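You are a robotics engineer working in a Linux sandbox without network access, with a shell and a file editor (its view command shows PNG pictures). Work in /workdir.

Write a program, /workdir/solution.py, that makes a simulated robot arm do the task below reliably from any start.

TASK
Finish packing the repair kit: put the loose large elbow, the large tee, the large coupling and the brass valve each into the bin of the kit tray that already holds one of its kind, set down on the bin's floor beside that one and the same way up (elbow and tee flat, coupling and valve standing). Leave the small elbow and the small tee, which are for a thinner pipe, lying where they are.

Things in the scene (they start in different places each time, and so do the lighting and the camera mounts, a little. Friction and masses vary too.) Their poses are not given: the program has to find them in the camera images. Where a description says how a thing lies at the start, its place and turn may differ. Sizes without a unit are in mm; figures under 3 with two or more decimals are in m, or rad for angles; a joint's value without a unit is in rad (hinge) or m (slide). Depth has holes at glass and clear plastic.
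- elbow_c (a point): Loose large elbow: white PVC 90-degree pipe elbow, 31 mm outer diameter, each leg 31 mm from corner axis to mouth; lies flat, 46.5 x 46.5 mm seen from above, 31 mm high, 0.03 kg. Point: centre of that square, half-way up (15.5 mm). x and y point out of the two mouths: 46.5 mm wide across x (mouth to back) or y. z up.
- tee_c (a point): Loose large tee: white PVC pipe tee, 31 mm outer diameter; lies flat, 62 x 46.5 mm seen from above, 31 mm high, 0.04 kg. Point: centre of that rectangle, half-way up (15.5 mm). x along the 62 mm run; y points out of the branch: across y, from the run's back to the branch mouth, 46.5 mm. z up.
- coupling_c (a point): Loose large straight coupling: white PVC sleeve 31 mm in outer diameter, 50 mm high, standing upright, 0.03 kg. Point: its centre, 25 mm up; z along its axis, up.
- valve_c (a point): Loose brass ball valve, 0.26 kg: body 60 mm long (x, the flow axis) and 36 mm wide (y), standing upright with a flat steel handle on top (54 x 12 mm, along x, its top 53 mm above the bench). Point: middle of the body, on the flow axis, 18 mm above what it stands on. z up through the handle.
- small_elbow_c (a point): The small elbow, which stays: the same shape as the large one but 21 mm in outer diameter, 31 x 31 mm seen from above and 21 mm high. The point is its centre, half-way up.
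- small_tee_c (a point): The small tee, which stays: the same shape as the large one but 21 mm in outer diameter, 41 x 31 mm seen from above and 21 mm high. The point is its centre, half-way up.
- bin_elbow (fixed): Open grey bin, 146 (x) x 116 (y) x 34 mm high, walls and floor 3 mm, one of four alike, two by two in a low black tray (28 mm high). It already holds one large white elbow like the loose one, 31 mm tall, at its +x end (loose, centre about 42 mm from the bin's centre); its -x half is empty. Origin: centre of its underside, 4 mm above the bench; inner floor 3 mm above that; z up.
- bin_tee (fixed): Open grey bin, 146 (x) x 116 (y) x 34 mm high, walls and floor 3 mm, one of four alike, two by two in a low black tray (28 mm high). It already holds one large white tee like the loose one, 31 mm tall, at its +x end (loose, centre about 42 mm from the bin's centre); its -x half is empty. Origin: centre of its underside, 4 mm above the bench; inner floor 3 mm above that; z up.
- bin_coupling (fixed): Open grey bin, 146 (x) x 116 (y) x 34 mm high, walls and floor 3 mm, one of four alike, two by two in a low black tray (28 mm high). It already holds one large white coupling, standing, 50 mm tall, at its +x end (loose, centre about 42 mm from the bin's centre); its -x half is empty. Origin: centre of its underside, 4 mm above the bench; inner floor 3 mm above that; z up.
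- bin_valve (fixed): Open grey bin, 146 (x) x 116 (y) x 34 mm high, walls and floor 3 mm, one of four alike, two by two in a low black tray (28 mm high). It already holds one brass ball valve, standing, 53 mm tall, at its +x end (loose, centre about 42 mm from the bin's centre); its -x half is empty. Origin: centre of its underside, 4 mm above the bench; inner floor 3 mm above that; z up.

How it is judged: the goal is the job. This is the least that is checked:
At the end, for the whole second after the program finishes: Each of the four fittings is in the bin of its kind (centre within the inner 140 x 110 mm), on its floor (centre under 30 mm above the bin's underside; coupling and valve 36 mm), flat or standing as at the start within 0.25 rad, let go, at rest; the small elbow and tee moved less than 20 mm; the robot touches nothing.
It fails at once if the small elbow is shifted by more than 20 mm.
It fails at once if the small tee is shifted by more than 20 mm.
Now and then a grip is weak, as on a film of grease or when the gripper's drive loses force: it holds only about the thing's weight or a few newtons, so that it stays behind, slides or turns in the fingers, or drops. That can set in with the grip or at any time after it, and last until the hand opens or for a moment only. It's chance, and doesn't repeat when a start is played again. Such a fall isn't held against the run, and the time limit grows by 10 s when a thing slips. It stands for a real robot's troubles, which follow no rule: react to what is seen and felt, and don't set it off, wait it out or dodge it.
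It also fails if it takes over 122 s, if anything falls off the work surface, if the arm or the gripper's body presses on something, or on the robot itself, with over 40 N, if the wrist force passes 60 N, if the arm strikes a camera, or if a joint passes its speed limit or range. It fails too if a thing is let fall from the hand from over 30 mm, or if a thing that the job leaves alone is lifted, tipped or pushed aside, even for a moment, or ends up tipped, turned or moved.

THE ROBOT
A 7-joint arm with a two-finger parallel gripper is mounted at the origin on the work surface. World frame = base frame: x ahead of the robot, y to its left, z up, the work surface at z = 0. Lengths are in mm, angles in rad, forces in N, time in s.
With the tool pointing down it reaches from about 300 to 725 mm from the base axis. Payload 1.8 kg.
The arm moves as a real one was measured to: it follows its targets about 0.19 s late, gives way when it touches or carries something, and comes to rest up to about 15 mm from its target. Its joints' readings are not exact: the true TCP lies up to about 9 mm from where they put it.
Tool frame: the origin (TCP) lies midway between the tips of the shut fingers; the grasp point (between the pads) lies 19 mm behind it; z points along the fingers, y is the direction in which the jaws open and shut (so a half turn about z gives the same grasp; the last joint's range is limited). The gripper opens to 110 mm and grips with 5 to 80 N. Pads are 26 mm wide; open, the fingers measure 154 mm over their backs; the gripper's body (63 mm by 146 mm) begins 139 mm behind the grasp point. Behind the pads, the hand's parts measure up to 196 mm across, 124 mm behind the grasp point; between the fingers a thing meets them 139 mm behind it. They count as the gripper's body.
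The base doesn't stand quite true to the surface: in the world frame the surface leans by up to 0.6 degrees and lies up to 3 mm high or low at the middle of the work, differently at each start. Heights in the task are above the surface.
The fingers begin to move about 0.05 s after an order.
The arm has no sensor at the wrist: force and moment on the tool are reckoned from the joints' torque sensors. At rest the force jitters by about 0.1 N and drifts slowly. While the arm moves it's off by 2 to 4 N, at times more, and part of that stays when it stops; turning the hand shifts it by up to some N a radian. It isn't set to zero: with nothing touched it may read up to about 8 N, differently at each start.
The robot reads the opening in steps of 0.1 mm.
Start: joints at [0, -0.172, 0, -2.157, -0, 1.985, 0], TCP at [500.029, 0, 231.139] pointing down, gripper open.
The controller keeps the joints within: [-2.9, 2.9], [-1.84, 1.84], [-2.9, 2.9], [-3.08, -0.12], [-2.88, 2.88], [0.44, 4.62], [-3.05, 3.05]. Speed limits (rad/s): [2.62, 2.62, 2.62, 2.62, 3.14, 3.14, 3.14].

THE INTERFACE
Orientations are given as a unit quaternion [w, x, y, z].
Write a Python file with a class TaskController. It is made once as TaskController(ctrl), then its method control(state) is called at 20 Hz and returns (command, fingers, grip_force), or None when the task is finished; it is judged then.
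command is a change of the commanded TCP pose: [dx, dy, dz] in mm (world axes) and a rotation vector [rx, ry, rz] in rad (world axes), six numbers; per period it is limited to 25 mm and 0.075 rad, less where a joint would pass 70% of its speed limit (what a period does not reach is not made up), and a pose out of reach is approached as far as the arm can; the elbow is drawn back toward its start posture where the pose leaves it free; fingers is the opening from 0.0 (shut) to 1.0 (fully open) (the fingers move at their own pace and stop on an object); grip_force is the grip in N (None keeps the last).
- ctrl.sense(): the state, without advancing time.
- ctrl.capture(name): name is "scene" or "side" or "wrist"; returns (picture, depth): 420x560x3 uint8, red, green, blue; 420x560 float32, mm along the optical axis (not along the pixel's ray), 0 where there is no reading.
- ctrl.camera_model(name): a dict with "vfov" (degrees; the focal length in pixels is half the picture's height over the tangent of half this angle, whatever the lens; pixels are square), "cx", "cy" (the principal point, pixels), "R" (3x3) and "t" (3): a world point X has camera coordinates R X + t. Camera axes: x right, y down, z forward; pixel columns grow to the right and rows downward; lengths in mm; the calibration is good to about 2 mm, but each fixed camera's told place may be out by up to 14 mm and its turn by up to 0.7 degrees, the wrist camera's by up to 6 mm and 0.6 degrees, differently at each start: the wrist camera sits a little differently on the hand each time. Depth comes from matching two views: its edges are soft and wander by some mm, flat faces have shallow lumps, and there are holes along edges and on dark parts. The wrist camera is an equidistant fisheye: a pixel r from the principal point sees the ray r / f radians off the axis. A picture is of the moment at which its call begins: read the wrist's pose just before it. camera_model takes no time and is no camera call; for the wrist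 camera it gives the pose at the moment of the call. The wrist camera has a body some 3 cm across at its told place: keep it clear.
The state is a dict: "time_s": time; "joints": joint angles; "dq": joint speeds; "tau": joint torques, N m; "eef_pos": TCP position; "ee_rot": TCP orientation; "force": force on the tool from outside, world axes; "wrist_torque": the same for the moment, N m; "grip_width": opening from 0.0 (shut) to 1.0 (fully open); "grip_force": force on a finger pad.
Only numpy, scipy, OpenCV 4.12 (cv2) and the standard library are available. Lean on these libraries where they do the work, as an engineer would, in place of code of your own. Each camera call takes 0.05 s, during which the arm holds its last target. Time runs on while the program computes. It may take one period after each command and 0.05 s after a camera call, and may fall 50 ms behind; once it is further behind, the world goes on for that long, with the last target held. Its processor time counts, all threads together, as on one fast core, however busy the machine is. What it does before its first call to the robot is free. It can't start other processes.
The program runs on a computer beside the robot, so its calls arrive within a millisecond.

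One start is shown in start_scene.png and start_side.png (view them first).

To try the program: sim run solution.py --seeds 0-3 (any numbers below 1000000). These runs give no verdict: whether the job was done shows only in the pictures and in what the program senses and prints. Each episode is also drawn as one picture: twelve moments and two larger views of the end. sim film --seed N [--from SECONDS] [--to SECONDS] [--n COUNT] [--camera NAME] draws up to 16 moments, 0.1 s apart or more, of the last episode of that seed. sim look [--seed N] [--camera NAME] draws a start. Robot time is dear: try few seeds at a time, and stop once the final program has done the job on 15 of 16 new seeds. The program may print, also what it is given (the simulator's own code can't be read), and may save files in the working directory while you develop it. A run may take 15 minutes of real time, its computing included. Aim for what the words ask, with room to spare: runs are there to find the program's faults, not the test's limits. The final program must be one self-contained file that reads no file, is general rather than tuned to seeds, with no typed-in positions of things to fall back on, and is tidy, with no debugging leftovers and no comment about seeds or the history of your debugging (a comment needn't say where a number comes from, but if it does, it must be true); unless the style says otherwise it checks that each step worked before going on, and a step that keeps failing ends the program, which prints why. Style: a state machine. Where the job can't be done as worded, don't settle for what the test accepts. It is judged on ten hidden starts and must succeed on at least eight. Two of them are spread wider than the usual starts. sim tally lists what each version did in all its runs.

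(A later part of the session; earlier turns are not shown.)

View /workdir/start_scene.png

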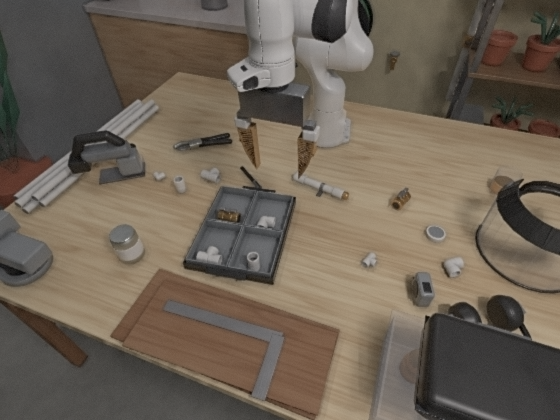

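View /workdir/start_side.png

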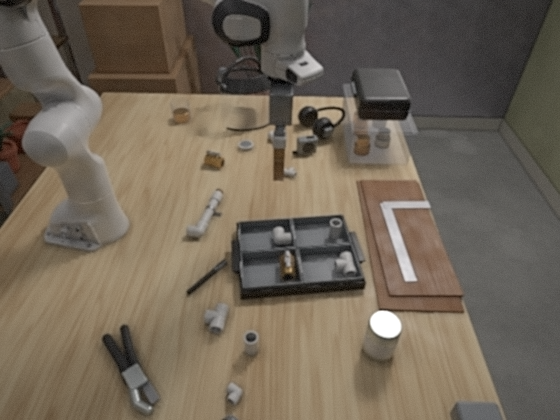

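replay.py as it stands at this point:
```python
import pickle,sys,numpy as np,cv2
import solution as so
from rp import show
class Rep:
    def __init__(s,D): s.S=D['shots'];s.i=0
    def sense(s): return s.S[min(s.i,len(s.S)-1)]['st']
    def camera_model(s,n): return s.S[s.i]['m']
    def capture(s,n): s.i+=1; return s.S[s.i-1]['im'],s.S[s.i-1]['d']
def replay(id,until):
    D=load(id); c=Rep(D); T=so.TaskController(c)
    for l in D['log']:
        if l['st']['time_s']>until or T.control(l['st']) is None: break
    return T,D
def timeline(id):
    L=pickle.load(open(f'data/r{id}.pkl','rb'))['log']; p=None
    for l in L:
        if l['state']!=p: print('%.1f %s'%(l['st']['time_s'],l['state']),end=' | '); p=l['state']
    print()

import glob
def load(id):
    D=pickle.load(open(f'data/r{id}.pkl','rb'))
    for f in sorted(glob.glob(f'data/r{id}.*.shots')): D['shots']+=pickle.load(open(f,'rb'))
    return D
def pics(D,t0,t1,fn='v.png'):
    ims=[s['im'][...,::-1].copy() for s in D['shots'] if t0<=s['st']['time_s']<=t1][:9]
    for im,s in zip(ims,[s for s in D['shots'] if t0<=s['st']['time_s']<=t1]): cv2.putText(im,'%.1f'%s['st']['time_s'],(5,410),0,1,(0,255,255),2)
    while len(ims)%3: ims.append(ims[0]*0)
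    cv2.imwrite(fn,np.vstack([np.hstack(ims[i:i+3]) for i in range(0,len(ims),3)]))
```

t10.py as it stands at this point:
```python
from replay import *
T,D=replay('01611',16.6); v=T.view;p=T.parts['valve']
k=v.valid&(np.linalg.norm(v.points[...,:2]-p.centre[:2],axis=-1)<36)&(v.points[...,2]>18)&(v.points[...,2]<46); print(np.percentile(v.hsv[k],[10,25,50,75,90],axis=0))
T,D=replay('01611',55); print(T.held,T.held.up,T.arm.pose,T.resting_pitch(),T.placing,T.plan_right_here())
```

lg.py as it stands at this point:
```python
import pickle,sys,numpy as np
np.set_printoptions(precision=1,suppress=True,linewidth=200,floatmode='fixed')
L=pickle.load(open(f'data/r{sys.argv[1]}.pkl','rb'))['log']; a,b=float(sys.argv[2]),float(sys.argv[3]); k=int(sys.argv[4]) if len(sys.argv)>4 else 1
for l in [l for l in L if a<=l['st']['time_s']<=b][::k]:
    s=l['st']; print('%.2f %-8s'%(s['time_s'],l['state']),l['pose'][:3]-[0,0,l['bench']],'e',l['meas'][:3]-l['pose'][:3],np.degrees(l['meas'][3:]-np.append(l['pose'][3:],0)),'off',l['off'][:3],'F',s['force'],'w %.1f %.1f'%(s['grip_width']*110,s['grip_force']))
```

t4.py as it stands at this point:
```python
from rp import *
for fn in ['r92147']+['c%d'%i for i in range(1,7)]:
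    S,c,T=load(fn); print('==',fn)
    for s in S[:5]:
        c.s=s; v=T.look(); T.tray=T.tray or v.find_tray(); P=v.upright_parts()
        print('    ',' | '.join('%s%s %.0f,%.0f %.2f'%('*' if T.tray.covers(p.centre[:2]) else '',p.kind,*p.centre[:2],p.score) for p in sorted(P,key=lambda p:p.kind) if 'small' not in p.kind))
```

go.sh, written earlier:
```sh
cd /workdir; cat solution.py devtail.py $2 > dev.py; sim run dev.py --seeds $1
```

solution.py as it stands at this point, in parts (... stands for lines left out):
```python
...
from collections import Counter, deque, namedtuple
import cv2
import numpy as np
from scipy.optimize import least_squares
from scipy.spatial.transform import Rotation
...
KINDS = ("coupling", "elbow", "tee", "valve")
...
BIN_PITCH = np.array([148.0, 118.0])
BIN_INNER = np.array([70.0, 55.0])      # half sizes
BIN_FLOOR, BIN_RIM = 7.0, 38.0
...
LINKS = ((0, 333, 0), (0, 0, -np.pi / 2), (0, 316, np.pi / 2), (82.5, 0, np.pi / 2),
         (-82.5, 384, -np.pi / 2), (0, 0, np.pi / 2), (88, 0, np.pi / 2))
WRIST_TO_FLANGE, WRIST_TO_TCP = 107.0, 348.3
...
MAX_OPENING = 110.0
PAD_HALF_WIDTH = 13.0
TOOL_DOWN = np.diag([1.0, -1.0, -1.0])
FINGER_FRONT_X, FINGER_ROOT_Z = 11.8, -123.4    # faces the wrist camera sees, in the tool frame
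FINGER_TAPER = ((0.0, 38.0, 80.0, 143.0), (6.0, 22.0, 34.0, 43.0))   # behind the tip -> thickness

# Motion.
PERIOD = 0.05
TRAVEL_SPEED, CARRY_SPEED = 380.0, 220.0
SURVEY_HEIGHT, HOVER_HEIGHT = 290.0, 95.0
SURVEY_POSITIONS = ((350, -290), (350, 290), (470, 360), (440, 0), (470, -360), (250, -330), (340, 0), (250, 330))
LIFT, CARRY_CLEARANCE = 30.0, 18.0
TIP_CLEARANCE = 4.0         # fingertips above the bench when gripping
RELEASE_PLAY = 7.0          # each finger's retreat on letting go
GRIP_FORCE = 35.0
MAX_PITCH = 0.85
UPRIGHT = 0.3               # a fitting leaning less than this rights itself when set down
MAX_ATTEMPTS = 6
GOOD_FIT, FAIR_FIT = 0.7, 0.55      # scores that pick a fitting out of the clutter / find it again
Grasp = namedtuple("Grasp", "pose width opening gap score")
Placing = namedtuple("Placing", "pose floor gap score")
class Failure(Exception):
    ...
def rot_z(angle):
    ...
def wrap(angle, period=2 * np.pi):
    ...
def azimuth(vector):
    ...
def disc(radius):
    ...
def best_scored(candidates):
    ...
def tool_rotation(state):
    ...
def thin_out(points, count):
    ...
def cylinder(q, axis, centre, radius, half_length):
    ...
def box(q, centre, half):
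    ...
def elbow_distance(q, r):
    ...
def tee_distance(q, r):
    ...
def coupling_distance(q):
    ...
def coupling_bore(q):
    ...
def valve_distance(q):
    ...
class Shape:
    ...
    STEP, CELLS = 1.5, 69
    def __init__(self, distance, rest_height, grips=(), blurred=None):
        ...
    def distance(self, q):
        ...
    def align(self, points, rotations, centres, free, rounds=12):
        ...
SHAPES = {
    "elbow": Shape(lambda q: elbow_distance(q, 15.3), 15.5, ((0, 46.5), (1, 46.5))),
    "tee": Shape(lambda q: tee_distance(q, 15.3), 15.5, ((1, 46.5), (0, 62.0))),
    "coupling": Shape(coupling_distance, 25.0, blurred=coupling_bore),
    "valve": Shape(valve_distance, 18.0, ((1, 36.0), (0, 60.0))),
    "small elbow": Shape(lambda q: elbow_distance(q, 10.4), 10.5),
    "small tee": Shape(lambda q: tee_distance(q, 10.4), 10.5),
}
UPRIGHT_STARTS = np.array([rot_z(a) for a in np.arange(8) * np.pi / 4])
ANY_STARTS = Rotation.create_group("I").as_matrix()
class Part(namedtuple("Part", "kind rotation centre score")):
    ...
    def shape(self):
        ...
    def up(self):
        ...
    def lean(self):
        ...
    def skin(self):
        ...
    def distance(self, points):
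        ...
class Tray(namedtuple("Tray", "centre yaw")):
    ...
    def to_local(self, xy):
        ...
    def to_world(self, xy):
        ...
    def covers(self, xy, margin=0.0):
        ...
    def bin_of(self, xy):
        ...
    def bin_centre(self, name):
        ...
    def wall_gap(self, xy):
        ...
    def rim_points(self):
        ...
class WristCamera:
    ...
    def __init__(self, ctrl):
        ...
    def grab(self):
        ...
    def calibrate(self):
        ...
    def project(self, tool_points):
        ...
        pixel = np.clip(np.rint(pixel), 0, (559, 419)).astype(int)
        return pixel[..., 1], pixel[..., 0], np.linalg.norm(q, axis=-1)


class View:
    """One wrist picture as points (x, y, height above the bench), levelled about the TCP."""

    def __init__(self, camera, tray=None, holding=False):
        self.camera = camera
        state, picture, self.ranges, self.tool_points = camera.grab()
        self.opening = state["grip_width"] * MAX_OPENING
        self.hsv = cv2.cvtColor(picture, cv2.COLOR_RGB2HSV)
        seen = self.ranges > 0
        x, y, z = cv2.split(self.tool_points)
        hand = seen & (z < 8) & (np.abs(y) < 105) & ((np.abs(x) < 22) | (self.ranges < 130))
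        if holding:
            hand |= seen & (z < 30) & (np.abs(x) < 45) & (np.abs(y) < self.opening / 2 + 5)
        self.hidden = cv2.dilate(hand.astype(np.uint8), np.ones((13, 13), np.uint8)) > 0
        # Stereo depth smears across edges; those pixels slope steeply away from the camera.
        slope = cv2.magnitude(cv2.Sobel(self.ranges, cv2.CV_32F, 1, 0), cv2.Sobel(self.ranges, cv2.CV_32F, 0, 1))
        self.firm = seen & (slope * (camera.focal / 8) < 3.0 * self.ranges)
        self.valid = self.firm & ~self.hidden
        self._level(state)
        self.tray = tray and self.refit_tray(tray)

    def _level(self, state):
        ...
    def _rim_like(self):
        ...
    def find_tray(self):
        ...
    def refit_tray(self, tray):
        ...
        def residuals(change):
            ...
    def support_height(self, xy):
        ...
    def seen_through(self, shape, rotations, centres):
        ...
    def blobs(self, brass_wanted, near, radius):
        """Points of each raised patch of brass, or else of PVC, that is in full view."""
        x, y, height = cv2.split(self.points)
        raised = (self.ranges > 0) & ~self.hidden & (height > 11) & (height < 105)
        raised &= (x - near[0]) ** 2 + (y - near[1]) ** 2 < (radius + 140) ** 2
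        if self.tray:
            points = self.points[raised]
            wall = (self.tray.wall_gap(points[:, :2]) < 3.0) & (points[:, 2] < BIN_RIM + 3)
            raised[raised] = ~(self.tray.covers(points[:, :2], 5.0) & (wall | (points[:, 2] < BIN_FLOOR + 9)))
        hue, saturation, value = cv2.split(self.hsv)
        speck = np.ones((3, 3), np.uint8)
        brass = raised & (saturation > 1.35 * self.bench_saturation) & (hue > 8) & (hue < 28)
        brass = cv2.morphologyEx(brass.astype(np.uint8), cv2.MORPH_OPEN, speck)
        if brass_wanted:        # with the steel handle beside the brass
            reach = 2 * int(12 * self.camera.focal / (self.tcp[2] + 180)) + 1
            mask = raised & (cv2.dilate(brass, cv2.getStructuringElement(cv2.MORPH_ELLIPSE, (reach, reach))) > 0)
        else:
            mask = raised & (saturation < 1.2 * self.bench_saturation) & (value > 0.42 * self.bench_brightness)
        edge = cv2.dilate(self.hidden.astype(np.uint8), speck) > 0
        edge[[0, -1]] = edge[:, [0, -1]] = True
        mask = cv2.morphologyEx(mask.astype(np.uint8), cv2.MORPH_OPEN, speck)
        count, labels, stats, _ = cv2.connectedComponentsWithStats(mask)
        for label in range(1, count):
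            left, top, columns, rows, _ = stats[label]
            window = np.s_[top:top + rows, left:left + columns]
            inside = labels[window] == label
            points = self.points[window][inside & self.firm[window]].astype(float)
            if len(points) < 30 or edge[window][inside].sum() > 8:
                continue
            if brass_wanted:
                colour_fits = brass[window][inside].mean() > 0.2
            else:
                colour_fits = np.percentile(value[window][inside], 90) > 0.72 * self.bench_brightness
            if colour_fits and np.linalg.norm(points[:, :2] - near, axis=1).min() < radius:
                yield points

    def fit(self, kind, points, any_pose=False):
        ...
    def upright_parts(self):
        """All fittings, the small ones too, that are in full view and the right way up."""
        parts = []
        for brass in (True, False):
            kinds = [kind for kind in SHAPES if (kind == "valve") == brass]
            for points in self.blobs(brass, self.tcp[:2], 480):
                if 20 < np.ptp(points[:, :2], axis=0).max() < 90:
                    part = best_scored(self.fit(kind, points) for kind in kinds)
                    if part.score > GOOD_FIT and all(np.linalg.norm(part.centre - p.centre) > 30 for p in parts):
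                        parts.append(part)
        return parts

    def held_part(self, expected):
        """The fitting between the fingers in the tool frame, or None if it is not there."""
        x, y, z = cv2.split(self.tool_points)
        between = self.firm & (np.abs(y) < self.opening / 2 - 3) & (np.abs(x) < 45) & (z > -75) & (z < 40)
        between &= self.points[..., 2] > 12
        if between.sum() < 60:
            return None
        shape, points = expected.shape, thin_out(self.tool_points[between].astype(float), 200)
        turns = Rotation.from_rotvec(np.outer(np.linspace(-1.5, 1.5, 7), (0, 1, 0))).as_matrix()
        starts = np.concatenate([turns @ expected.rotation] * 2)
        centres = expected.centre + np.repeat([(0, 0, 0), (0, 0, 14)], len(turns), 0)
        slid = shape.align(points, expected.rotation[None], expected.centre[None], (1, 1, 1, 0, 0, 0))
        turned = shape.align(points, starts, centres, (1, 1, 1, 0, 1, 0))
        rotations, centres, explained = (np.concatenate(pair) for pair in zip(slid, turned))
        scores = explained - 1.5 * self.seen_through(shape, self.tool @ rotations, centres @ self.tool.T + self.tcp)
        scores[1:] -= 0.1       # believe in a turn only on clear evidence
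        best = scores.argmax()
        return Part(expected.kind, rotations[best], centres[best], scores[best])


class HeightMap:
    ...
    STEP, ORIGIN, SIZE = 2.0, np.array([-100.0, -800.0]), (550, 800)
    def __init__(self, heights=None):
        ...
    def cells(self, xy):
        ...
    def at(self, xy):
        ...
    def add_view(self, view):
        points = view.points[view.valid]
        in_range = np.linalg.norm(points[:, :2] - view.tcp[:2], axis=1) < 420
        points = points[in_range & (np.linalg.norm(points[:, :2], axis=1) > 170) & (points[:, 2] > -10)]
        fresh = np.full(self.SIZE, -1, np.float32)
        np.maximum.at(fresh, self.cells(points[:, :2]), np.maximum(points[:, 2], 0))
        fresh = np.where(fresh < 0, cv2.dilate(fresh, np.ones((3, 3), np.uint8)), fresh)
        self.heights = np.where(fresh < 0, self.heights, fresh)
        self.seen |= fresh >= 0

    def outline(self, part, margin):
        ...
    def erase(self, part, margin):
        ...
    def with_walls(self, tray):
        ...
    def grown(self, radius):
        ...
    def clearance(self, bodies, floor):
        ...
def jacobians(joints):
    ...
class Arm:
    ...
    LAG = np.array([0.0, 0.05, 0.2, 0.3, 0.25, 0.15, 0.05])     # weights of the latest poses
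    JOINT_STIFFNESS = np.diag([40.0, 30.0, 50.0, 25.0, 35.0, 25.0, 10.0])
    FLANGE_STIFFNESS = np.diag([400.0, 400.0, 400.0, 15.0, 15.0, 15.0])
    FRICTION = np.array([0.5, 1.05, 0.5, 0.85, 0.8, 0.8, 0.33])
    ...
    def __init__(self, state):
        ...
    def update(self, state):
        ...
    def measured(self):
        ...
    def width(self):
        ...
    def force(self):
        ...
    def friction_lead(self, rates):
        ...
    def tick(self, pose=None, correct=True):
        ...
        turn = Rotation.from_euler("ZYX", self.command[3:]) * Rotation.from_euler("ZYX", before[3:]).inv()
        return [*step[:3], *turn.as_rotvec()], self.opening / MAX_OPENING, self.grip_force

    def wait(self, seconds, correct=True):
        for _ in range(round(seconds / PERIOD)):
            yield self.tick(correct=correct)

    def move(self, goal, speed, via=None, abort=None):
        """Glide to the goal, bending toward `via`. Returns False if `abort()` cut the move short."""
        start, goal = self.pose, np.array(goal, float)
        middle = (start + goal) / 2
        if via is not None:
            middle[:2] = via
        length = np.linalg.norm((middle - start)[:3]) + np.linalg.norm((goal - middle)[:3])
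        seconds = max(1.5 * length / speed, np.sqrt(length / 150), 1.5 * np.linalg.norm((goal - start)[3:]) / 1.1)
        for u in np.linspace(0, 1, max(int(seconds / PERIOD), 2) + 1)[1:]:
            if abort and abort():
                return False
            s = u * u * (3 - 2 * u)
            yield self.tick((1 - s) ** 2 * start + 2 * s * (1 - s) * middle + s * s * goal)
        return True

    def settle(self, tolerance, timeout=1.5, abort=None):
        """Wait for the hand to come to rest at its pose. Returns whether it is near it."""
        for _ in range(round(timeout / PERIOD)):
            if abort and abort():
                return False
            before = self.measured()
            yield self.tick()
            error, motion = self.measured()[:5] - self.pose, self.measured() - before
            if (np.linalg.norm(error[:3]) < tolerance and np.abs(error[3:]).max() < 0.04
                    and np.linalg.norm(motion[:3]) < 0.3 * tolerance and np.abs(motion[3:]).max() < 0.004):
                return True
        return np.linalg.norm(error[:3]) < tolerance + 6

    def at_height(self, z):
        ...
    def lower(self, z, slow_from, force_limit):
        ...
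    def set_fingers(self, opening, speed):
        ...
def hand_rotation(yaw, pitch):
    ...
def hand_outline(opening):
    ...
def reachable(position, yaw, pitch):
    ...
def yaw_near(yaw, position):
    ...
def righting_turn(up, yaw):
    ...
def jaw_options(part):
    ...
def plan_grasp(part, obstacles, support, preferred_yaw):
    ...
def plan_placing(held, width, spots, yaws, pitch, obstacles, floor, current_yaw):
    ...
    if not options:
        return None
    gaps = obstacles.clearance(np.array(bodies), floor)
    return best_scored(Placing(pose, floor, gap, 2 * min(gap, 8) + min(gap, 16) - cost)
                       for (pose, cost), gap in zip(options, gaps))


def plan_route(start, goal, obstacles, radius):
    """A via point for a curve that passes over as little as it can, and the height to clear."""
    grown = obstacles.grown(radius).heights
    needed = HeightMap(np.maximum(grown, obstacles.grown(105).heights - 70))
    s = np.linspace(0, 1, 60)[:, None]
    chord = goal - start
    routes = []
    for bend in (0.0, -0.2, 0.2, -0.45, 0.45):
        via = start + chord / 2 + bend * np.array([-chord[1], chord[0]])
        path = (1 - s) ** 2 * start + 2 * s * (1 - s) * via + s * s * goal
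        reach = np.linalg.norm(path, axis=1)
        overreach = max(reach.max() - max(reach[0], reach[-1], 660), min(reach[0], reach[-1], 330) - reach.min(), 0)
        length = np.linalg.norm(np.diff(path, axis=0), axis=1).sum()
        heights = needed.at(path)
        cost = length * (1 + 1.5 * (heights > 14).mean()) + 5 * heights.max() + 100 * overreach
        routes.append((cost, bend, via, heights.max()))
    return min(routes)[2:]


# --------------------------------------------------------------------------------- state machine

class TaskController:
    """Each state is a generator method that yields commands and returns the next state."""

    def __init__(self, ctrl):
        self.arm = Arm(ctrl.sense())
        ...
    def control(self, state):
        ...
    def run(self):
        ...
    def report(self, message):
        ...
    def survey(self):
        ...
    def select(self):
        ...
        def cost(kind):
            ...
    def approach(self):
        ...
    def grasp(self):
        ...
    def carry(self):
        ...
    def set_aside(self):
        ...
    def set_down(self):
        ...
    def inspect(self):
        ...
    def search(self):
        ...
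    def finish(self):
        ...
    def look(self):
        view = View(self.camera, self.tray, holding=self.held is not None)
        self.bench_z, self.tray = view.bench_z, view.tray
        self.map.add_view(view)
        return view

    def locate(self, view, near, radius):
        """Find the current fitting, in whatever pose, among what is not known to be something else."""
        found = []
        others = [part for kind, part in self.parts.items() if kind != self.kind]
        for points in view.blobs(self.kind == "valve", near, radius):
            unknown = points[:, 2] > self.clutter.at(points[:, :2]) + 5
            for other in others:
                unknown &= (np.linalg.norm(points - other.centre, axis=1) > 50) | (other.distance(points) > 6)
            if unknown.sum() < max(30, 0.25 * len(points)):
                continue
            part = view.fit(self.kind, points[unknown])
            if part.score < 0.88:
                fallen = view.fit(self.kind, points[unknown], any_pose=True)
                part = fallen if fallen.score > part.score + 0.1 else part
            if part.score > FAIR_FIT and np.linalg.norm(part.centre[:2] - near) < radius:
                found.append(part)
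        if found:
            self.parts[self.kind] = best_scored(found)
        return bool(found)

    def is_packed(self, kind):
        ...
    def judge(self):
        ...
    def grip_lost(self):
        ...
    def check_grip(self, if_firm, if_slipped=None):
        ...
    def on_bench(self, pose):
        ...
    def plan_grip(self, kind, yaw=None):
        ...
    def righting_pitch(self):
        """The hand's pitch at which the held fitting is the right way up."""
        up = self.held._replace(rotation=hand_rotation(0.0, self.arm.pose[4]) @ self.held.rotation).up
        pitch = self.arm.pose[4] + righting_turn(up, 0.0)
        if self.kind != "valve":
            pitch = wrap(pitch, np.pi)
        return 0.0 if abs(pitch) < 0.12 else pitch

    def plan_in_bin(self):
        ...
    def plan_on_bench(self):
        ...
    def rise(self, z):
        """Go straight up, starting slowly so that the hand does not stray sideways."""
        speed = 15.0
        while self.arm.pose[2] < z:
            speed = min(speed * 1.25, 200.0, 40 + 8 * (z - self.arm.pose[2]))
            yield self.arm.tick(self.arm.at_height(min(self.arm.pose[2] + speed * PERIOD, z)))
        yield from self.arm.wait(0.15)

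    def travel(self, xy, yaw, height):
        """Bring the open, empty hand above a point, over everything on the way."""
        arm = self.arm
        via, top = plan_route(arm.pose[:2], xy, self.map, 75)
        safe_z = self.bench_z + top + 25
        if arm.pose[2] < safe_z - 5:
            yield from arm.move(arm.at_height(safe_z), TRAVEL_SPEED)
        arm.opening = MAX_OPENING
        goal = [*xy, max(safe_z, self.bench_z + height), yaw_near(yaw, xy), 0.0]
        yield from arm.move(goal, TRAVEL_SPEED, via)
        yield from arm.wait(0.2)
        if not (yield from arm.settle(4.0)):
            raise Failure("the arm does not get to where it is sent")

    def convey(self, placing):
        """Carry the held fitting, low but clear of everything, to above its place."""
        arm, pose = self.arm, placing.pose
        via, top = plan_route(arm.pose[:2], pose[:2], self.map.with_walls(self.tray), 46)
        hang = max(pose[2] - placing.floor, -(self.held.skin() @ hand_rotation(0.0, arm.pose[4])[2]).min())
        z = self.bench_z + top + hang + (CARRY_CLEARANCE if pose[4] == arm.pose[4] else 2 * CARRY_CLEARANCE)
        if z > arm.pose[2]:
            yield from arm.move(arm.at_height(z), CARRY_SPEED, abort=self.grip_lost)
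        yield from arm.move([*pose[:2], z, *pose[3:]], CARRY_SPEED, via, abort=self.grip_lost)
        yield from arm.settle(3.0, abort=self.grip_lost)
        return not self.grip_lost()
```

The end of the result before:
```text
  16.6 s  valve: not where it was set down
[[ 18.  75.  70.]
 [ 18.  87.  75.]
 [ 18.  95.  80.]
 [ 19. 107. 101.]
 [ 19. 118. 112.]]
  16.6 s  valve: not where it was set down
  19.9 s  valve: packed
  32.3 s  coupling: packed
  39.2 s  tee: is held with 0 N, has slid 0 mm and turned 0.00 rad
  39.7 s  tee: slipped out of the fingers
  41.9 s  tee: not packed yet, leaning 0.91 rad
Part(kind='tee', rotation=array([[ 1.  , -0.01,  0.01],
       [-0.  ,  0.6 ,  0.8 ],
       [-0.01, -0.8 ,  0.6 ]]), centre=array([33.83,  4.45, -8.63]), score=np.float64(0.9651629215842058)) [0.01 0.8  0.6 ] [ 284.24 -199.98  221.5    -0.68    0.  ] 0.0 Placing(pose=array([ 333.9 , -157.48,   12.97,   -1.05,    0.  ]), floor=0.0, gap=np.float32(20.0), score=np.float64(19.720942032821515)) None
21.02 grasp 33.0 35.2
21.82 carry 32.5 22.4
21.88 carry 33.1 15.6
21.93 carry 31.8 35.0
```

```bash
cd /workdir; cat > t10.py <<'E'
from replay import *
T,D=replay('01611',55)
im=cv2.applyColorMap(np.clip(T.map.heights,0,255).astype(np.uint8),cv2.COLORMAP_TURBO)[::-1,::-1].copy(); cv2.circle(im,(400,500),85,(255,255,255)); cv2.imwrite('v.png',cv2.resize(im,None,fx=2,fy=2,interpolation=0))
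pics(D,46,56,'v1.png')
E
python3 t10.py >/dev/null; python3 lg.py 01611 46 56 10
```

View /workdir/v.png

View /workdir/v1.png

```text
46.00 grasp    [501.2 -82.1  20.7] e [-0.9 -0.3 -1.0] [0.1 0.3 0.0] off [-2.7  0.6  0.1] F [-1.6 -0.9 -0.6] w 38.2 0.0
46.50 grasp    [501.2 -82.1  23.5] e [-0.9 -0.1 -3.8] [0.1 0.3 0.0] off [-6.9  2.5  4.8] F [-2.0 -0.6  1.3] w 26.7 35.0
47.00 grasp    [501.2 -82.1  50.7] e [  0.2   0.0 -11.1] [0.1 0.2 0.1] off [-6.7  1.8  7.8] F [-1.2  0.8 -3.0] w 26.7 35.0
47.62 carry    [501.2 -82.1  68.3] e [ -2.1   0.7 -14.6] [0.1 0.2 0.2] off [-5.4  0.1  7.7] F [-1.5 -0.3 -2.0] w 26.7 35.0
48.12 carry    [453.2 -99.8  69.1] e [38.3 12.6  1.5] [ 0.1 -0.3 -0.1] off [-9.2 -3.4  3.1] F [ 0.9  2.0 -1.8] w 26.7 35.0
48.62 carry    [ 374.2 -161.3   69.1] e [30.9 27.8  0.2] [-0.1  0.3  0.4] off [-9.1 -2.2  5.1] F [-1.5  0.2 -2.4] w 26.7 35.0
49.12 carry    [ 349.7 -195.3   69.1] e [-0.6  5.6  1.0] [-0.1 -0.1  0.2] off [ 2.0 -1.6 -0.2] F [-1.3 -0.3 -2.5] w 26.7 35.0
49.62 set_aside [ 349.7 -195.3   69.1] e [-1.8  2.0 -0.5] [-0.0  0.0  0.2] off [-3.7 -0.8  5.4] F [-2.1  0.9 -2.5] w 26.7 35.0
50.27 set_aside [ 349.7 -195.3  112.7] e [ -0.4  -0.9 -28.5] [0.2 0.4 0.2] off [-3.9  3.0 10.1] F [-1.7  0.4 -3.3] w 26.7 35.0
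50.77 set_aside [ 336.3 -197.1  117.9] e [13.4  1.1  4.5] [ 9.7 -0.5 -0.6] off [-9.8  7.5  1.9] F [-1.2  0.3 -2.0] w 26.7 35.0
51.27 set_aside [ 302.9 -201.5  117.9] e [14.9  1.1 -0.1] [12.9  0.1  0.1] off [-8.8  7.0  4.4] F [ 0.2 -0.9 -3.2] w 26.7 35.0
51.77 set_aside [ 298.0 -202.1  117.9] e [-1.4 -0.9  0.4] [ 0.2 -0.1 -0.3] off [-0.4  3.1  0.9] F [-2.0 -2.0 -2.1] w 26.7 35.0
52.41 set_aside [ 298.0 -202.1  151.5] e [ -2.3   0.4 -25.5] [-0.0  0.3 -0.0] off [-3.5  4.8  8.8] F [-1.5 -1.8 -4.1] w 26.7 35.0
52.91 set_aside [ 273.0 -218.6  165.0] e [25.0 13.8  4.4] [-0.1 -0.7 -0.4] off [-13.6   2.2   1.2] F [-0.9 -0.7 -3.0] w 26.7 35.0
53.41 set_aside [ 227.0 -249.0  165.0] e [ 8.4  3.8 -0.1] [-0.5  0.1  0.2] off [-2.0  5.9  1.8] F [-2.6 -1.4 -2.7] w 26.7 35.0
54.03 set_aside [ 227.0 -249.0  179.9] e [ -0.2   2.4 -14.7] [-0.2  0.1  0.2] off [-6.3  3.9  7.6] F [-1.0 -2.3 -3.5] w 26.7 35.0
54.53 set_aside [ 229.7 -246.7  215.7] e [-2.8 -2.3 -2.9] [ 1.0 -0.1 -0.2] off [ 3.1 -0.1  0.0] F [-1.0 -1.6 -1.8] w 26.7 35.0
55.03 set_aside [ 291.8 -193.5  215.7] e [-35.3 -27.6  -1.2] [14.6  0.2  0.2] off [ 7.2 -0.4  1.6] F [-2.7 -3.7 -3.1] w 26.7 35.0
55.53 set_aside [ 333.9 -157.5  215.7] e [-9.4 -6.2  0.5] [ 4.3 -0.1 -0.3] off [ 3.4 -1.8 -0.4] F [-2.7 -3.8 -2.4] w 26.7 35.0
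```

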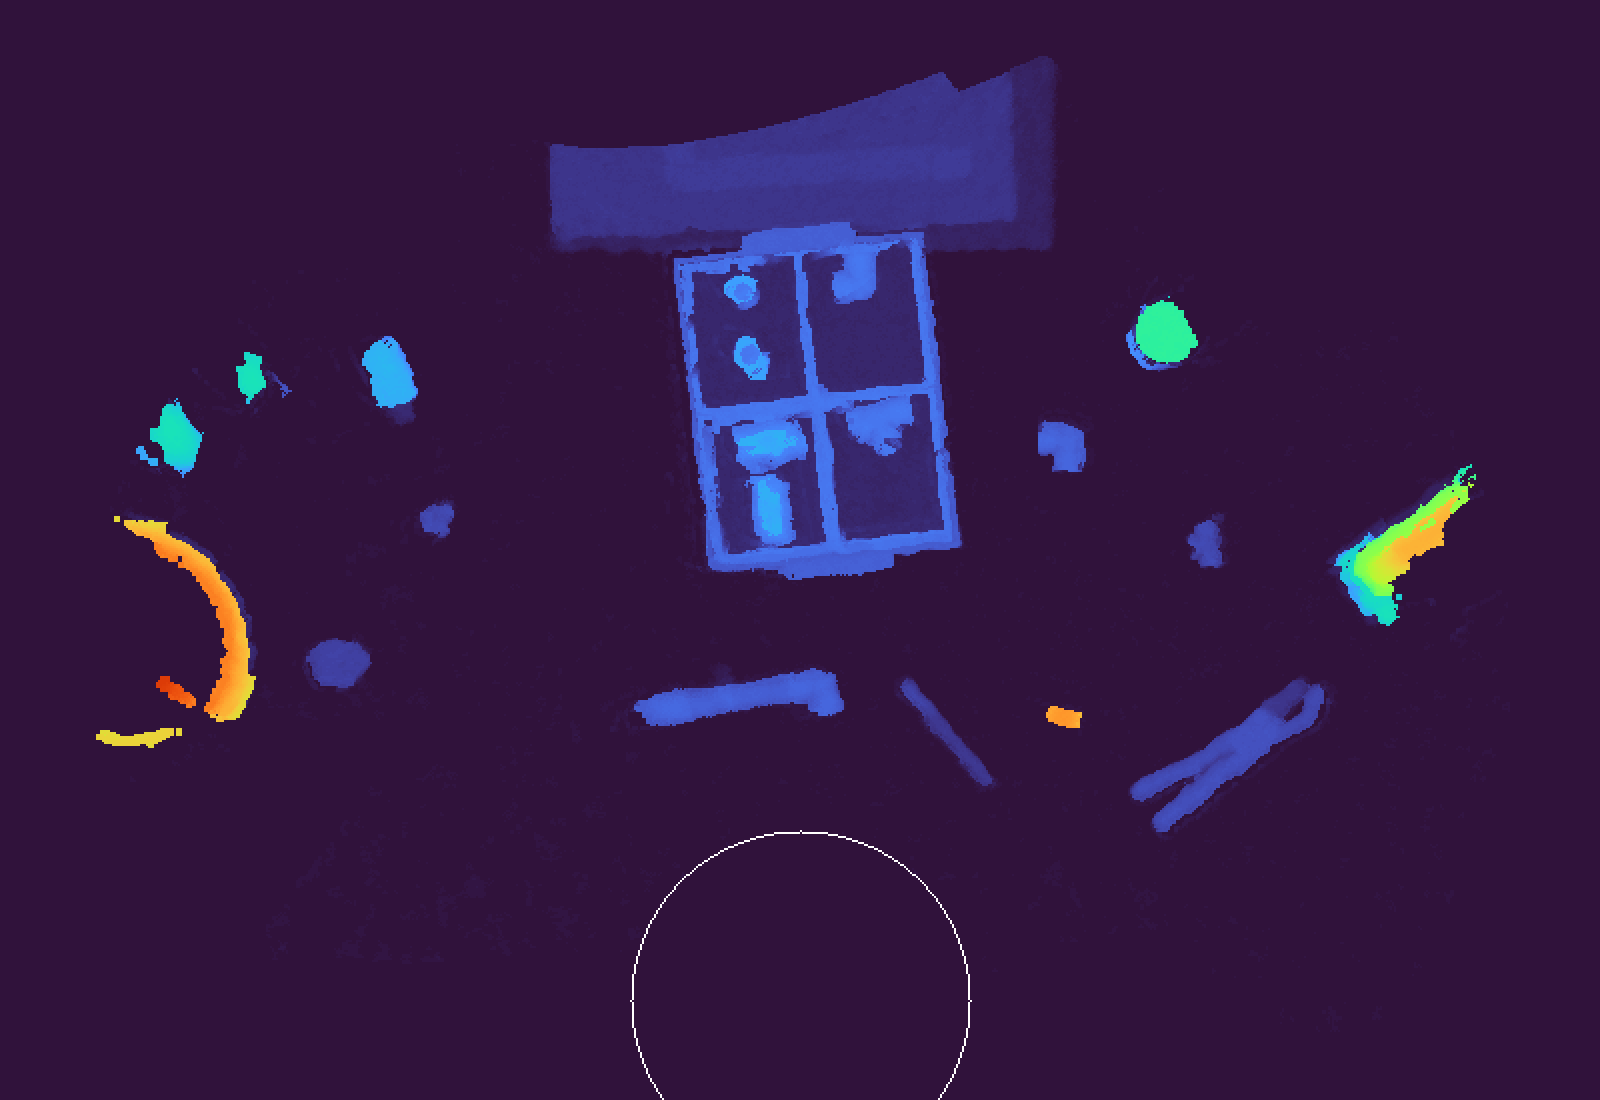

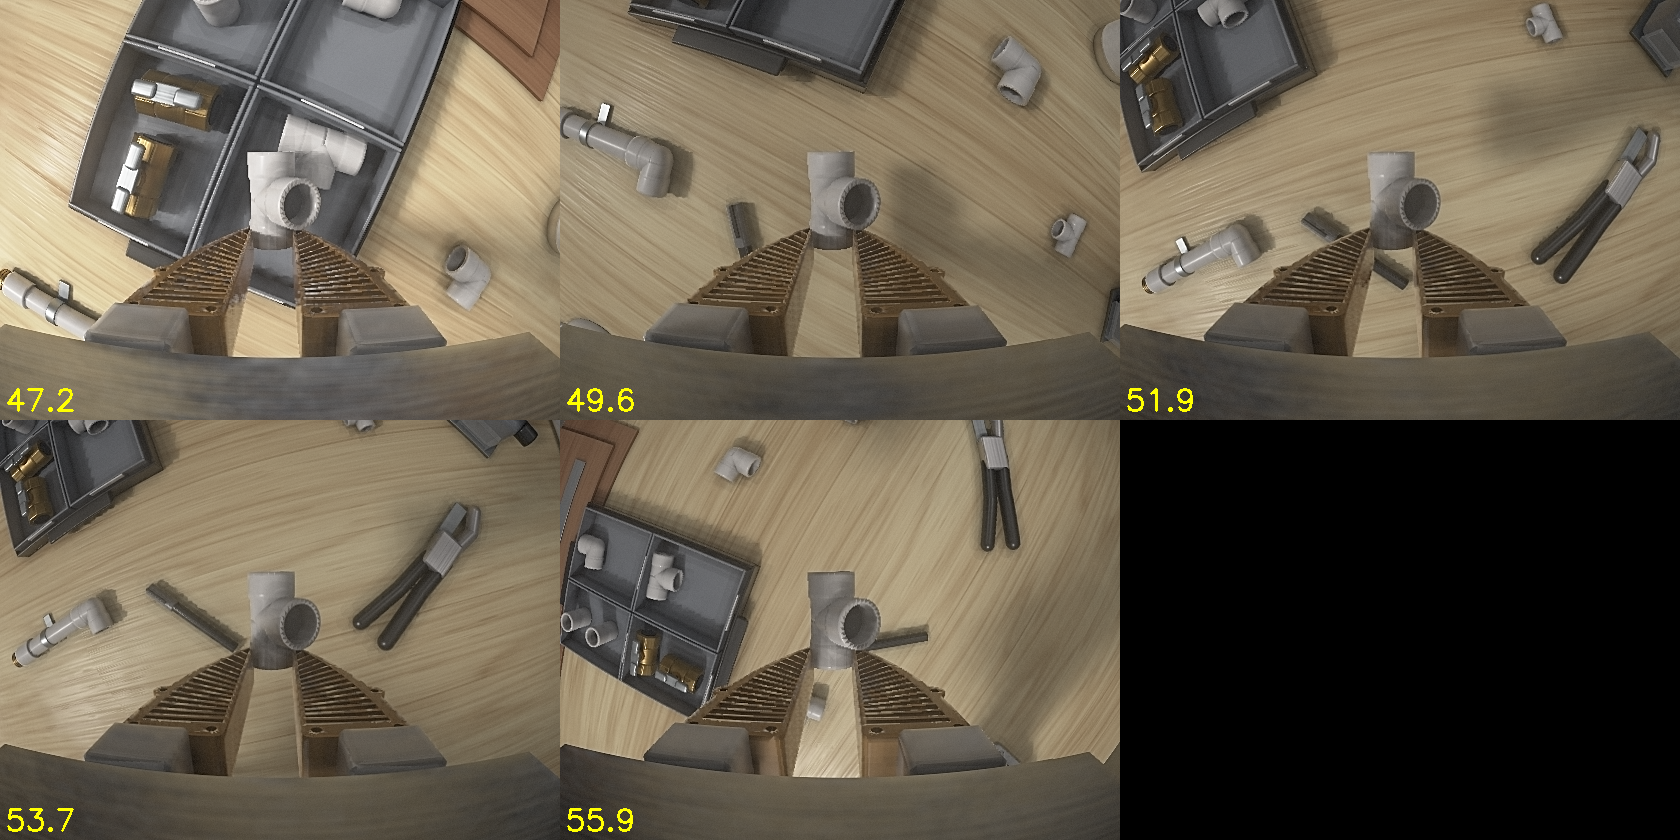

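```bash
cd /workdir; python3 - <<'E'
s=open('solution.py').read()
def rep(a,b,n=1):
    global s
    assert s.count(a)==n,(a,s.count(a)); s=s.replace(a,b)
rep("tray=None, holding=False):","tray=None, held=None):")
rep('''        if holding:
            hand |= seen & (z < 55) & (np.abs(x) < 48) & (np.abs(y) < 36)''','''        if held:
            hand |= seen & (z < 55) & (np.abs(x - held.centre[0]) < 48) & (np.abs(y - held.centre[1]) < 38)''')
rep("holding=self.held is not None","self.held")
rep("(np.abs(x) < 45) & (z > -75) & (z < 40)","(np.abs(x - expected.centre[0]) < 45)\n        between &= (z > -75) & (z < 40) & (self.points[..., 2] > 12)")
rep("        between &= self.points[..., 2] > 12\n","")
rep("saturation > 1.35 * self.bench_saturation","saturation > 1.18 * self.bench_saturation")
rep("brass[window][inside].mean() > 0.2","brass[window][inside].mean() > 0.15")
rep('''                    if part.score > GOOD_FIT and all(np.linalg.norm(part.centre - p.centre) > 30 for p in parts):
                        parts.append(part)
        return parts
''','''                    parts.append(part)
        return [part for part in parts if part.score > GOOD_FIT and not any(
            other.score > part.score and np.linalg.norm(other.centre - part.centre) < 25 for other in parts)]
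''')
rep('''        self.heights = np.where(fresh < 0, self.heights, fresh)
''','''        overhang = self.heights > np.maximum(fresh, 105)        # the bench may be seen beneath tall things
        self.heights = np.where((fresh < 0) | overhang, self.heights, fresh)
''')
rep('''            if unknown.sum() < max(30, 0.25 * len(points)):
                continue
''','''            if unknown.sum() < 50:
                continue
''')
rep('''            if part.score > FAIR_FIT and np.linalg.norm(part.centre[:2] - near) < radius and view.shows(part):
''','''            place_taken = (self.clutter.at(part.centre[:2]) > part.centre[2] + 3
                           or any(np.linalg.norm(other.centre - part.centre) < 22 for other in others))
            if part.score > FAIR_FIT and np.linalg.norm(part.centre[:2] - near) < radius and not place_taken and view.shows(part):
''')
# motion along a path
a=s.index('    def move(self'); b=s.index('    def settle(self')
s=s[:a]+'''    def follow(self, path, speed, abort=None):
        """Glide along a row of poses, unless `abort()` cuts it short."""
        steps = np.diff(path, axis=0)
        seconds = np.maximum(np.linalg.norm(steps[:, :3], axis=1) / speed, np.linalg.norm(steps[:, 3:], axis=1) / TURN_SPEED)
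        clock = np.concatenate([[0.0], np.cumsum(seconds + 1e-9)])
        duration = max(1.5 * clock[-1], np.sqrt(clock[-1] * speed / 150))
        for u in np.linspace(0, 1, max(int(duration / PERIOD), 2) + 1)[1:]:
            if abort and abort():
                return
            yield self.tick([np.interp(u * u * (3 - 2 * u) * clock[-1], clock, column) for column in path.T])

    def move(self, goal, speed):
        yield from self.follow(np.array([self.pose, goal], float), speed)

'''+s[b:]
rep("TRAVEL_SPEED, CARRY_SPEED = 380.0, 220.0","TRAVEL_SPEED, CARRY_SPEED, TURN_SPEED = 380.0, 220.0, 1.1")
a=s.index('def plan_route'); b=s.index('# --------------------------------------------------------------------------------- state machine')
s=s[:a]+'''def plan_route(start, goal, obstacles, radius, slanted=False):
    """A curve of hand poses that passes over as little as it can, and the height to clear along it."""
    needed = np.maximum(obstacles.grown(radius).heights, obstacles.grown(105).heights - 70)
    if slanted:
        needed = np.maximum(needed, obstacles.grown(240).heights - 50)
    s = np.linspace(0, 1, 80)[:, None]
    straight = start + s * (goal - start)
    across = (goal - start)[[1, 0]] * (-1, 1)
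    bends = np.array([(first, second) for first in np.linspace(-0.45, 0.45, 7) for second in np.linspace(-0.45, 0.45, 7)])
    curves = straight[:, :2] + (bends @ np.hstack([3 * s * (1 - s) ** 2, 3 * s * s * (1 - s)]).T)[..., None] * across
    heights = needed[obstacles.cells(curves)]
    steps = np.linalg.norm(np.diff(curves, axis=1), axis=2)
    reach = np.linalg.norm(curves, axis=2)
    ends = reach[0, [0, -1]]
    overreach = np.maximum(reach.max(1) - max(ends.max(), 660), 0) + np.maximum(min(ends.min(), 330) - reach.min(1), 0)
    toll = 1 + 0.5 * (heights > 14) + 1.5 * (heights > BIN_RIM + 4)
    best = ((steps * toll[:, 1:]).sum(1) + 4 * heights.max(1) + 100 * overreach).argmin()
    straight[:, :2] = curves[best]
    return straight, heights[best]


def ramp_over(path, heights):
    """A smooth height profile that stays above the given heights along the path."""
    along = np.concatenate([[0.0], np.cumsum(np.linalg.norm(np.diff(path[:, :2], axis=0), axis=1))])
    apart = np.abs(along - along[:, None])
    ramps = (heights - 0.5 * np.maximum(apart - 20, 0)).max(1)
    weights = np.maximum(20 - apart, 0)
    return weights @ ramps / weights.sum(1)


'''+s[b:]
a=s.index('    def travel(self')
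s=s[:a]+'''    def travel(self, xy, yaw, height):
        """Bring the open, empty hand above a point, over everything on the way."""
        arm = self.arm
        path, heights = plan_route(arm.pose, np.array([*xy, 0.0, yaw_near(yaw, xy), 0.0]), self.map, 80, arm.pose[4] != 0)
        safe_z = self.bench_z + heights.max() + 25
        if arm.pose[2] < safe_z - 5:
            yield from arm.move(arm.at_height(safe_z), TRAVEL_SPEED)
        arm.opening = MAX_OPENING
        path[:, 2] = np.maximum(np.linspace(arm.pose[2], self.bench_z + height, len(path)),
                                self.bench_z + ramp_over(path, heights) + 20)
        path[0] = arm.pose
        yield from arm.follow(path, TRAVEL_SPEED)
        yield from arm.wait(0.2)
        if not (yield from arm.settle(4.0)):
            raise Failure("the arm does not get to where it is sent")

    def convey(self, placing):
        """Carry the held fitting to above its place, low but clear of everything. False if the grip fails."""
        arm, skin = self.arm, self.held.skin()
        slanted = max(abs(arm.pose[4]), abs(placing.pose[4])) > 0.2
        radius = max(np.linalg.norm(skin[:, :2], axis=1).max() + 12, self.held_width / 2 + 24) + 25 * slanted
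        path, heights = plan_route(arm.pose, placing.pose, self.obstacles(self.kind), radius, slanted)
        body = np.concatenate([skin, hand_outline(self.held_width)])
        hang = max(-(body @ hand_rotation(0.0, pitch)[2]).min() for pitch in path[::20, 4].tolist() + [placing.pose[4]])
        path[:, 2] = self.bench_z + ramp_over(path, heights) + hang + CARRY_CLEARANCE
        yield from arm.rise(path[0, 2], 150, abort=self.grip_changed)
        path[:, 2] = np.maximum(path[:, 2], np.linspace(arm.pose[2], arm.pose[2] - 150, len(path)))
        yield from arm.follow(path, CARRY_SPEED, abort=self.grip_changed)
        yield from arm.settle(3.0, abort=self.grip_changed)
        return not self.grip_changed()
'''
rep('''        self.placing = self.plan_in_bin() if self.placing.floor else self.plan_right_here()
''','''        self.placing = self.plan_in_bin() if self.placing.floor else self.plan_right_here() or self.placing
''')
rep('''        up = self.held._replace(''','''        if abs(self.held.up[1]) > 0.7:      # it leans toward a finger, which no pitch can mend
            return self.arm.pose[4]
        up = self.held._replace(''')
rep("LIFT, CARRY_CLEARANCE = 30.0, 18.0","LIFT, CARRY_CLEARANCE = 22.0, 18.0")
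open('solution.py','w').write(s)
E
python3 t4.py | grep -o '[*]*\(coupling\|valve\) [-0-9,]* [0-9.]*\|==.*' | tr '\n' ';' | cut -c1-2500;  time bash go.sh 11-14
```

```text
== r92147;*coupling 526,-60 0.90;*valve 672,-21 0.88;valve 637,-345 0.90;*coupling 527,-62 0.90;*valve 672,-20 0.86;valve 638,-344 0.91;*coupling 527,-61 0.89;coupling 282,-328 0.91;*coupling 532,-59 0.92;*coupling 533,-57 0.88;*valve 677,-19 0.84;== c1;*coupling 728,36 0.88;*valve 707,-75 0.88;valve 589,336 0.86;*coupling 720,36 0.84;coupling 338,-311 0.90;*valve 702,-80 0.86;valve 595,342 0.78;*valve 709,-74 0.87;coupling 343,-308 0.92;valve 590,335 0.88;== c2;*coupling 568,68 0.92;coupling 456,429 0.92;*valve 714,57 0.91;*coupling 568,66 0.92;*valve 714,53 0.86;valve 475,-177 0.87;coupling 459,428 0.89;*coupling 567,67 0.89;*valve 714,56 0.89;valve 474,-175 0.86;*coupling 570,67 0.88;coupling 458,425 0.90;valve 476,-176 0.89;== c3;*coupling 642,-89 0.92;*valve 489,-86 0.89;*coupling 634,-89 0.90;*valve 485,-86 0.89;valve 319,-288 0.86;coupling 532,463 0.89;*coupling 638,-86 0.86;*valve 490,-82 0.87;*coupling 638,-90 0.88;coupling 533,457 0.80;*valve 489,-85 0.89;== c4;*coupling 612,-66 0.87;coupling 492,302 0.92;valve 633,-234 0.92;*valve 488,73 0.90;*coupling 611,-68 0.91;valve 633,-239 0.88;*valve 486,67 0.85;coupling 491,304 0.83;*coupling 615,-63 0.91;*valve 488,72 0.87;*coupling 615,-66 0.92;coupling 494,302 0.93;valve 632,-235 0.88;*valve 487,72 0.88;== c5;*coupling 697,-59 0.88;*valve 546,-41 0.90;valve 491,361 0.81;*coupling 688,-57 0.90;coupling 436,-177 0.89;*valve 542,-45 0.88;*coupling 697,-56 0.83;coupling 446,-176 0.89;valve 500,361 0.89;*valve 549,-41 0.89;coupling 442,-180 0.91;*valve 546,-44 0.89;valve 493,359 0.86;== c6;*coupling 635,52 0.92;coupling 533,383 0.93;*valve 487,59 0.90;*coupling 631,46 0.79;valve 377,-291 0.89;*valve 483,57 0.85;coupling 539,382 0.88;*coupling 637,50 0.89;*valve 488,61 0.84;*coupling 635,51 0.84;coupling 536,384 0.81;*valve 487,56 0.90;valve 381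,-288 0.90;
seed 11: ran (60.98 s, 0.98 s of it while the program computed)
  peaks (forces smoothed over 0.04 s; joint_speed as a share of its limit): {'wrist_N': 7.68, 'joint_speed': 0.54}
  printed:
    ID 07704
       6.7   grasp elbow [422.58 305.39   4.     0.14   0.  ] open 70 gap 38 fit 0.96
             held [-0.78  0.76  1.11] turn 0.00 score 0.99 w 44.0
             held [-0.35  0.01 -0.07] turn 0.00 score 0.96 w 44.0
      15.9   placed [583.98  82.17   9.77  -0.19   0.  ] gap 8
      16.4 s  elbow: packed
             in bin at [-24.62   1.63] z 22.5 lean 0.00 fit 0.96
      18.8   grasp coupling [ 292.63 -332.34   10.     -0.      0.  ] open 55 gap 19 fit 0.95
             held [1.23 0.19 0.63] turn 0.00 score 0.92 w 28.3
             held [ 0.15  0.16 -0.05] turn 0.00 score 0.93 w 28.3
      28.8   placed [427.3  109.88  13.34  -0.17   0.  ] gap 16
      29.4 s  coupling: packed
             in bin at [-26.33  -1.97] z 32.0 lean 0.00 fit 0.95
      31.7   grasp tee [535.35 377.07   4.    -0.34   0.  ] open 70 gap 40 fit 0.95
             held [-0.5   0.5   1.11] turn 0.00 score 0.98 w 43.8
             held [-0.14  0.2  -0.06] turn 0.00 score 0.94 w 43.8
      42.2   placed [410.54  -9.14  10.1   -0.18   0.  ] gap 8
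      42.8 s  tee: packed
             in bin at [-23.94  -0.41] z 22.5 lean 0.00 fit 0.95
      48.0   grasp valve [ 578.56 -372.9     4.     -0.58    0.  ] open 60 gap 40 fit 0.94
             held [1.2  0.89 0.83] turn 0.00 score 0.94 w 33.1
             held [-0.2   0.51 -0.24] turn 0.00 score 0.93 w 33.1
      57.5   placed [559.67 -38.04  10.58  -0.17   0.  ] gap 13
      58.1 s  valve: packed
             in bin at [-23.31  -1.  ] z 25.0 lean 0.00 fit 0.92
    All four fittings are packed.
seed 12: ran (60.84 s, 1.24 s of it while the program computed)
  peaks (forces smoothed over 0.04 s; joint_speed as a share of its limit): {'wrist_N': 7.65, 'joint_speed': 0.5}
  printed:
    ID 57903
      10.8   grasp valve [445.82 287.88   4.    -1.04   0.  ] open 60 gap 21 fit 0.94
             held [-0.8  -0.39 -0.71] turn 0.00 score 0.94 w 33.0
             held [-0.16  0.01  0.05] turn 0.00 score 0.93 w 33.0
      19.7   placed [624.31  73.67   8.62  -0.14   0.  ] gap 14
      20.3 s  valve: packed
             in bin at [-26.8   1.2] z 25.0 lean 0.00 fit 0.94
      22.3   grasp coupling [510.95 359.38  10.    -0.     0.  ] open 55 gap 28 fit 0.93
             held [ 0.06  0.13 -0.7 ] turn 0.00 score 0.87 w 28.3
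             held [0.7  1.43 0.27] turn 0.00 score 0.82 w 28.3
      31.5   placed [459.85 -23.39  13.08  -0.12   0.  ] gap 16
      32.0 s  coupling: packed
             in bin at [-23.63   2.36] z 32.0 lean 0.00 fit 0.90
      34.3   grasp elbow [ 526.7  -322.21    4.      0.06    0.  ] open 70 gap 40 fit 0.97
             held [ 2.36 -0.41  0.09] turn 0.00 score 0.97 w 43.9
             held [-0.06  0.16  0.03] turn 0.00 score 0.94 w 43.9
      43.8   placed [607.84 -45.21   9.66  -0.12   0.  ] gap 9
      44.4 s  elbow: packed
             in bin at [-24.98  -1.46] z 22.5 lean 0.00 fit 0.96
      46.6   grasp tee [ 314.78 -383.11    4.      0.1     0.  ] open 70 gap 40 fit 0.97
             held [ 2.25 -0.08 -0.17] turn 0.00 score 0.98 w 43.9
             held [ 0.1  -0.06  0.06] turn 0.00 score 0.97 w 43.9
      57.3   placed [472.9   93.64   8.47  -0.12   0.  ] gap 10
      57.9 s  tee: packed
             in bin at [-23.01  -0.46] z 22.5 lean 0.00 fit 0.97
    All four fittings are packed.
seed 13: ran (61.6 s, 1.0 s of it while the program computed)
  peaks (forces smoothed over 0.04 s; joint_speed as a share of its limit): {'wrist_N': 6.57, 'joint_speed': 0.41}
  printed:
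    ID 84836
       8.0   grasp tee [349.39 283.23   4.     2.04   0.  ] open 70 gap 40 fit 0.97
             held [ 2.73 -0.07  0.26] turn 0.00 score 0.98 w 43.9
             held [-0.07  0.23  0.15] turn 0.00 score 0.95 w 43.9
      18.6   placed [638.87 -46.43   9.16  -0.09   0.  ] gap 10
      19.2 s  tee: packed
             in bin at [-28.12  -1.05] z 22.5 lean 0.00 fit 0.97
      22.1   grasp elbow [509.42 277.26   4.     1.8    0.  ] open 70 gap 23 fit 0.97
             held [ 2.53 -0.09  0.13] turn 0.00 score 0.98 w 43.9
             held [-0.    0.08  0.03] turn 0.00 score 0.94 w 43.9
      32.0   placed [496.93 -32.05   8.99  -0.09   0.  ] gap 10
      32.6 s  elbow: packed
             in bin at [-17.69  -1.83] z 22.5 lean 0.00 fit 0.97
      34.9   grasp coupling [ 385.42 -343.67   10.     -0.      0.  ] open 55 gap 40 fit 0.95
             held [ 0.72 -0.62 -0.29] turn 0.00 score 0.92 w 28.3
             held [-0.    0.45  0.02] turn 0.00 score 0.91 w 28.3
      45.9   placed [650.62  72.63  13.23  -0.09   0.  ] gap 16
      46.5 s  coupling: packed
             in bin at [-27.47  -0.17] z 32.0 lean 0.00 fit 0.97
      48.9   grasp valve [510.33 413.05   4.     0.78   0.  ] open 60 gap 20 fit 0.93
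             held [ 0.02  0.12 -0.28] turn 0.00 score 0.94 w 33.0
             held [-0.18  0.06 -0.18] turn 0.00 score 0.94 w 33.0
      58.3   placed [505.79  88.14   9.11  -0.09   0.  ] gap 14
      58.8 s  valve: packed
             in bin at [-23.95  -0.89] z 25.0 lean 0.00 fit 0.95
    All four fittings are packed.
seed 14: ran (62.94 s, 0.74 s of it while the program computed)
  peaks (forces smoothed over 0.04 s; joint_speed as a share of its limit): {'wrist_N': 5.6, 'joint_speed': 0.4}
  printed:
    ID 01627
       6.5   grasp tee [301.76 312.93   4.     0.53   0.  ] open 70 gap 40 fit 0.97
             held [ 0.92 -0.25  0.43] turn 0.00 score 0.97 w 43.9
             held [-0.31 -0.13  0.13] turn 0.00 score 0.94 w 43.9
      17.8   placed [650.7  -64.45   9.1    0.14   0.  ] gap 8
      18.4 s  tee: packed
             in bin at [-28.39  -0.55] z 22.5 lean 0.00 fit 0.97
      20.6   grasp elbow [ 417.96 -257.26    4.     -0.5     0.  ] open 70 gap 22 fit 0.95
             held [1.5  0.56 0.48] turn 0.00 score 0.97 w 43.8
             held [ 0.03 -0.42  0.05] turn 0.00 score 0.92 w 43.8
      31.2   placed [639.26  55.62   9.18   0.16   0.  ] gap 10
      31.8 s  elbow: packed
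             in bin at [-23.01  -1.45] z 22.5 lean 0.00 fit 0.96
      34.3   grasp coupling [ 349.45 -324.35   10.     -0.26    0.  ] open 55 gap 40 fit 0.95
             held [ 1.08 -0.46  0.1 ] turn 0.00 score 0.92 w 28.3
             held [0.06 0.17 0.04] turn 0.00 score 0.93 w 28.3
      43.7   placed [487.15  33.76  12.95   0.15   0.  ] gap 17
      44.2 s  coupling: packed
             in bin at [-22.15  -0.87] z 32.0 lean 0.00 fit 0.97
      49.2   grasp valve [457.3  303.93   4.     0.3    0.  ] open 60 gap 24 fit 0.94
             held [ 0.6   0.21 -0.04] turn 0.00 score 0.93 w 33.0
             held [-0.09 -0.4   0.1 ] turn 0.00 score 0.93 w 33.0
      59.6   placed [505.2  -85.31   9.66   0.15   0.  ] gap 14
      60.2 s  valve: packed
             in bin at [-25.23  -0.79] z 25.0 lean 0.00 fit 0.93
    All four fittings are packed.
seed 11 drawn, picture: /workdir/pics/film_25_11.png
seed 12 drawn, picture: /workdir/pics/film_25_12.png
seed 13 drawn, picture: /workdir/pics/film_25_13.png
seed 14 drawn, picture: /workdir/pics/film_25_14.png
4 run

real	1m44.353s
user	0m0.025s
sys	0m0.007s
```

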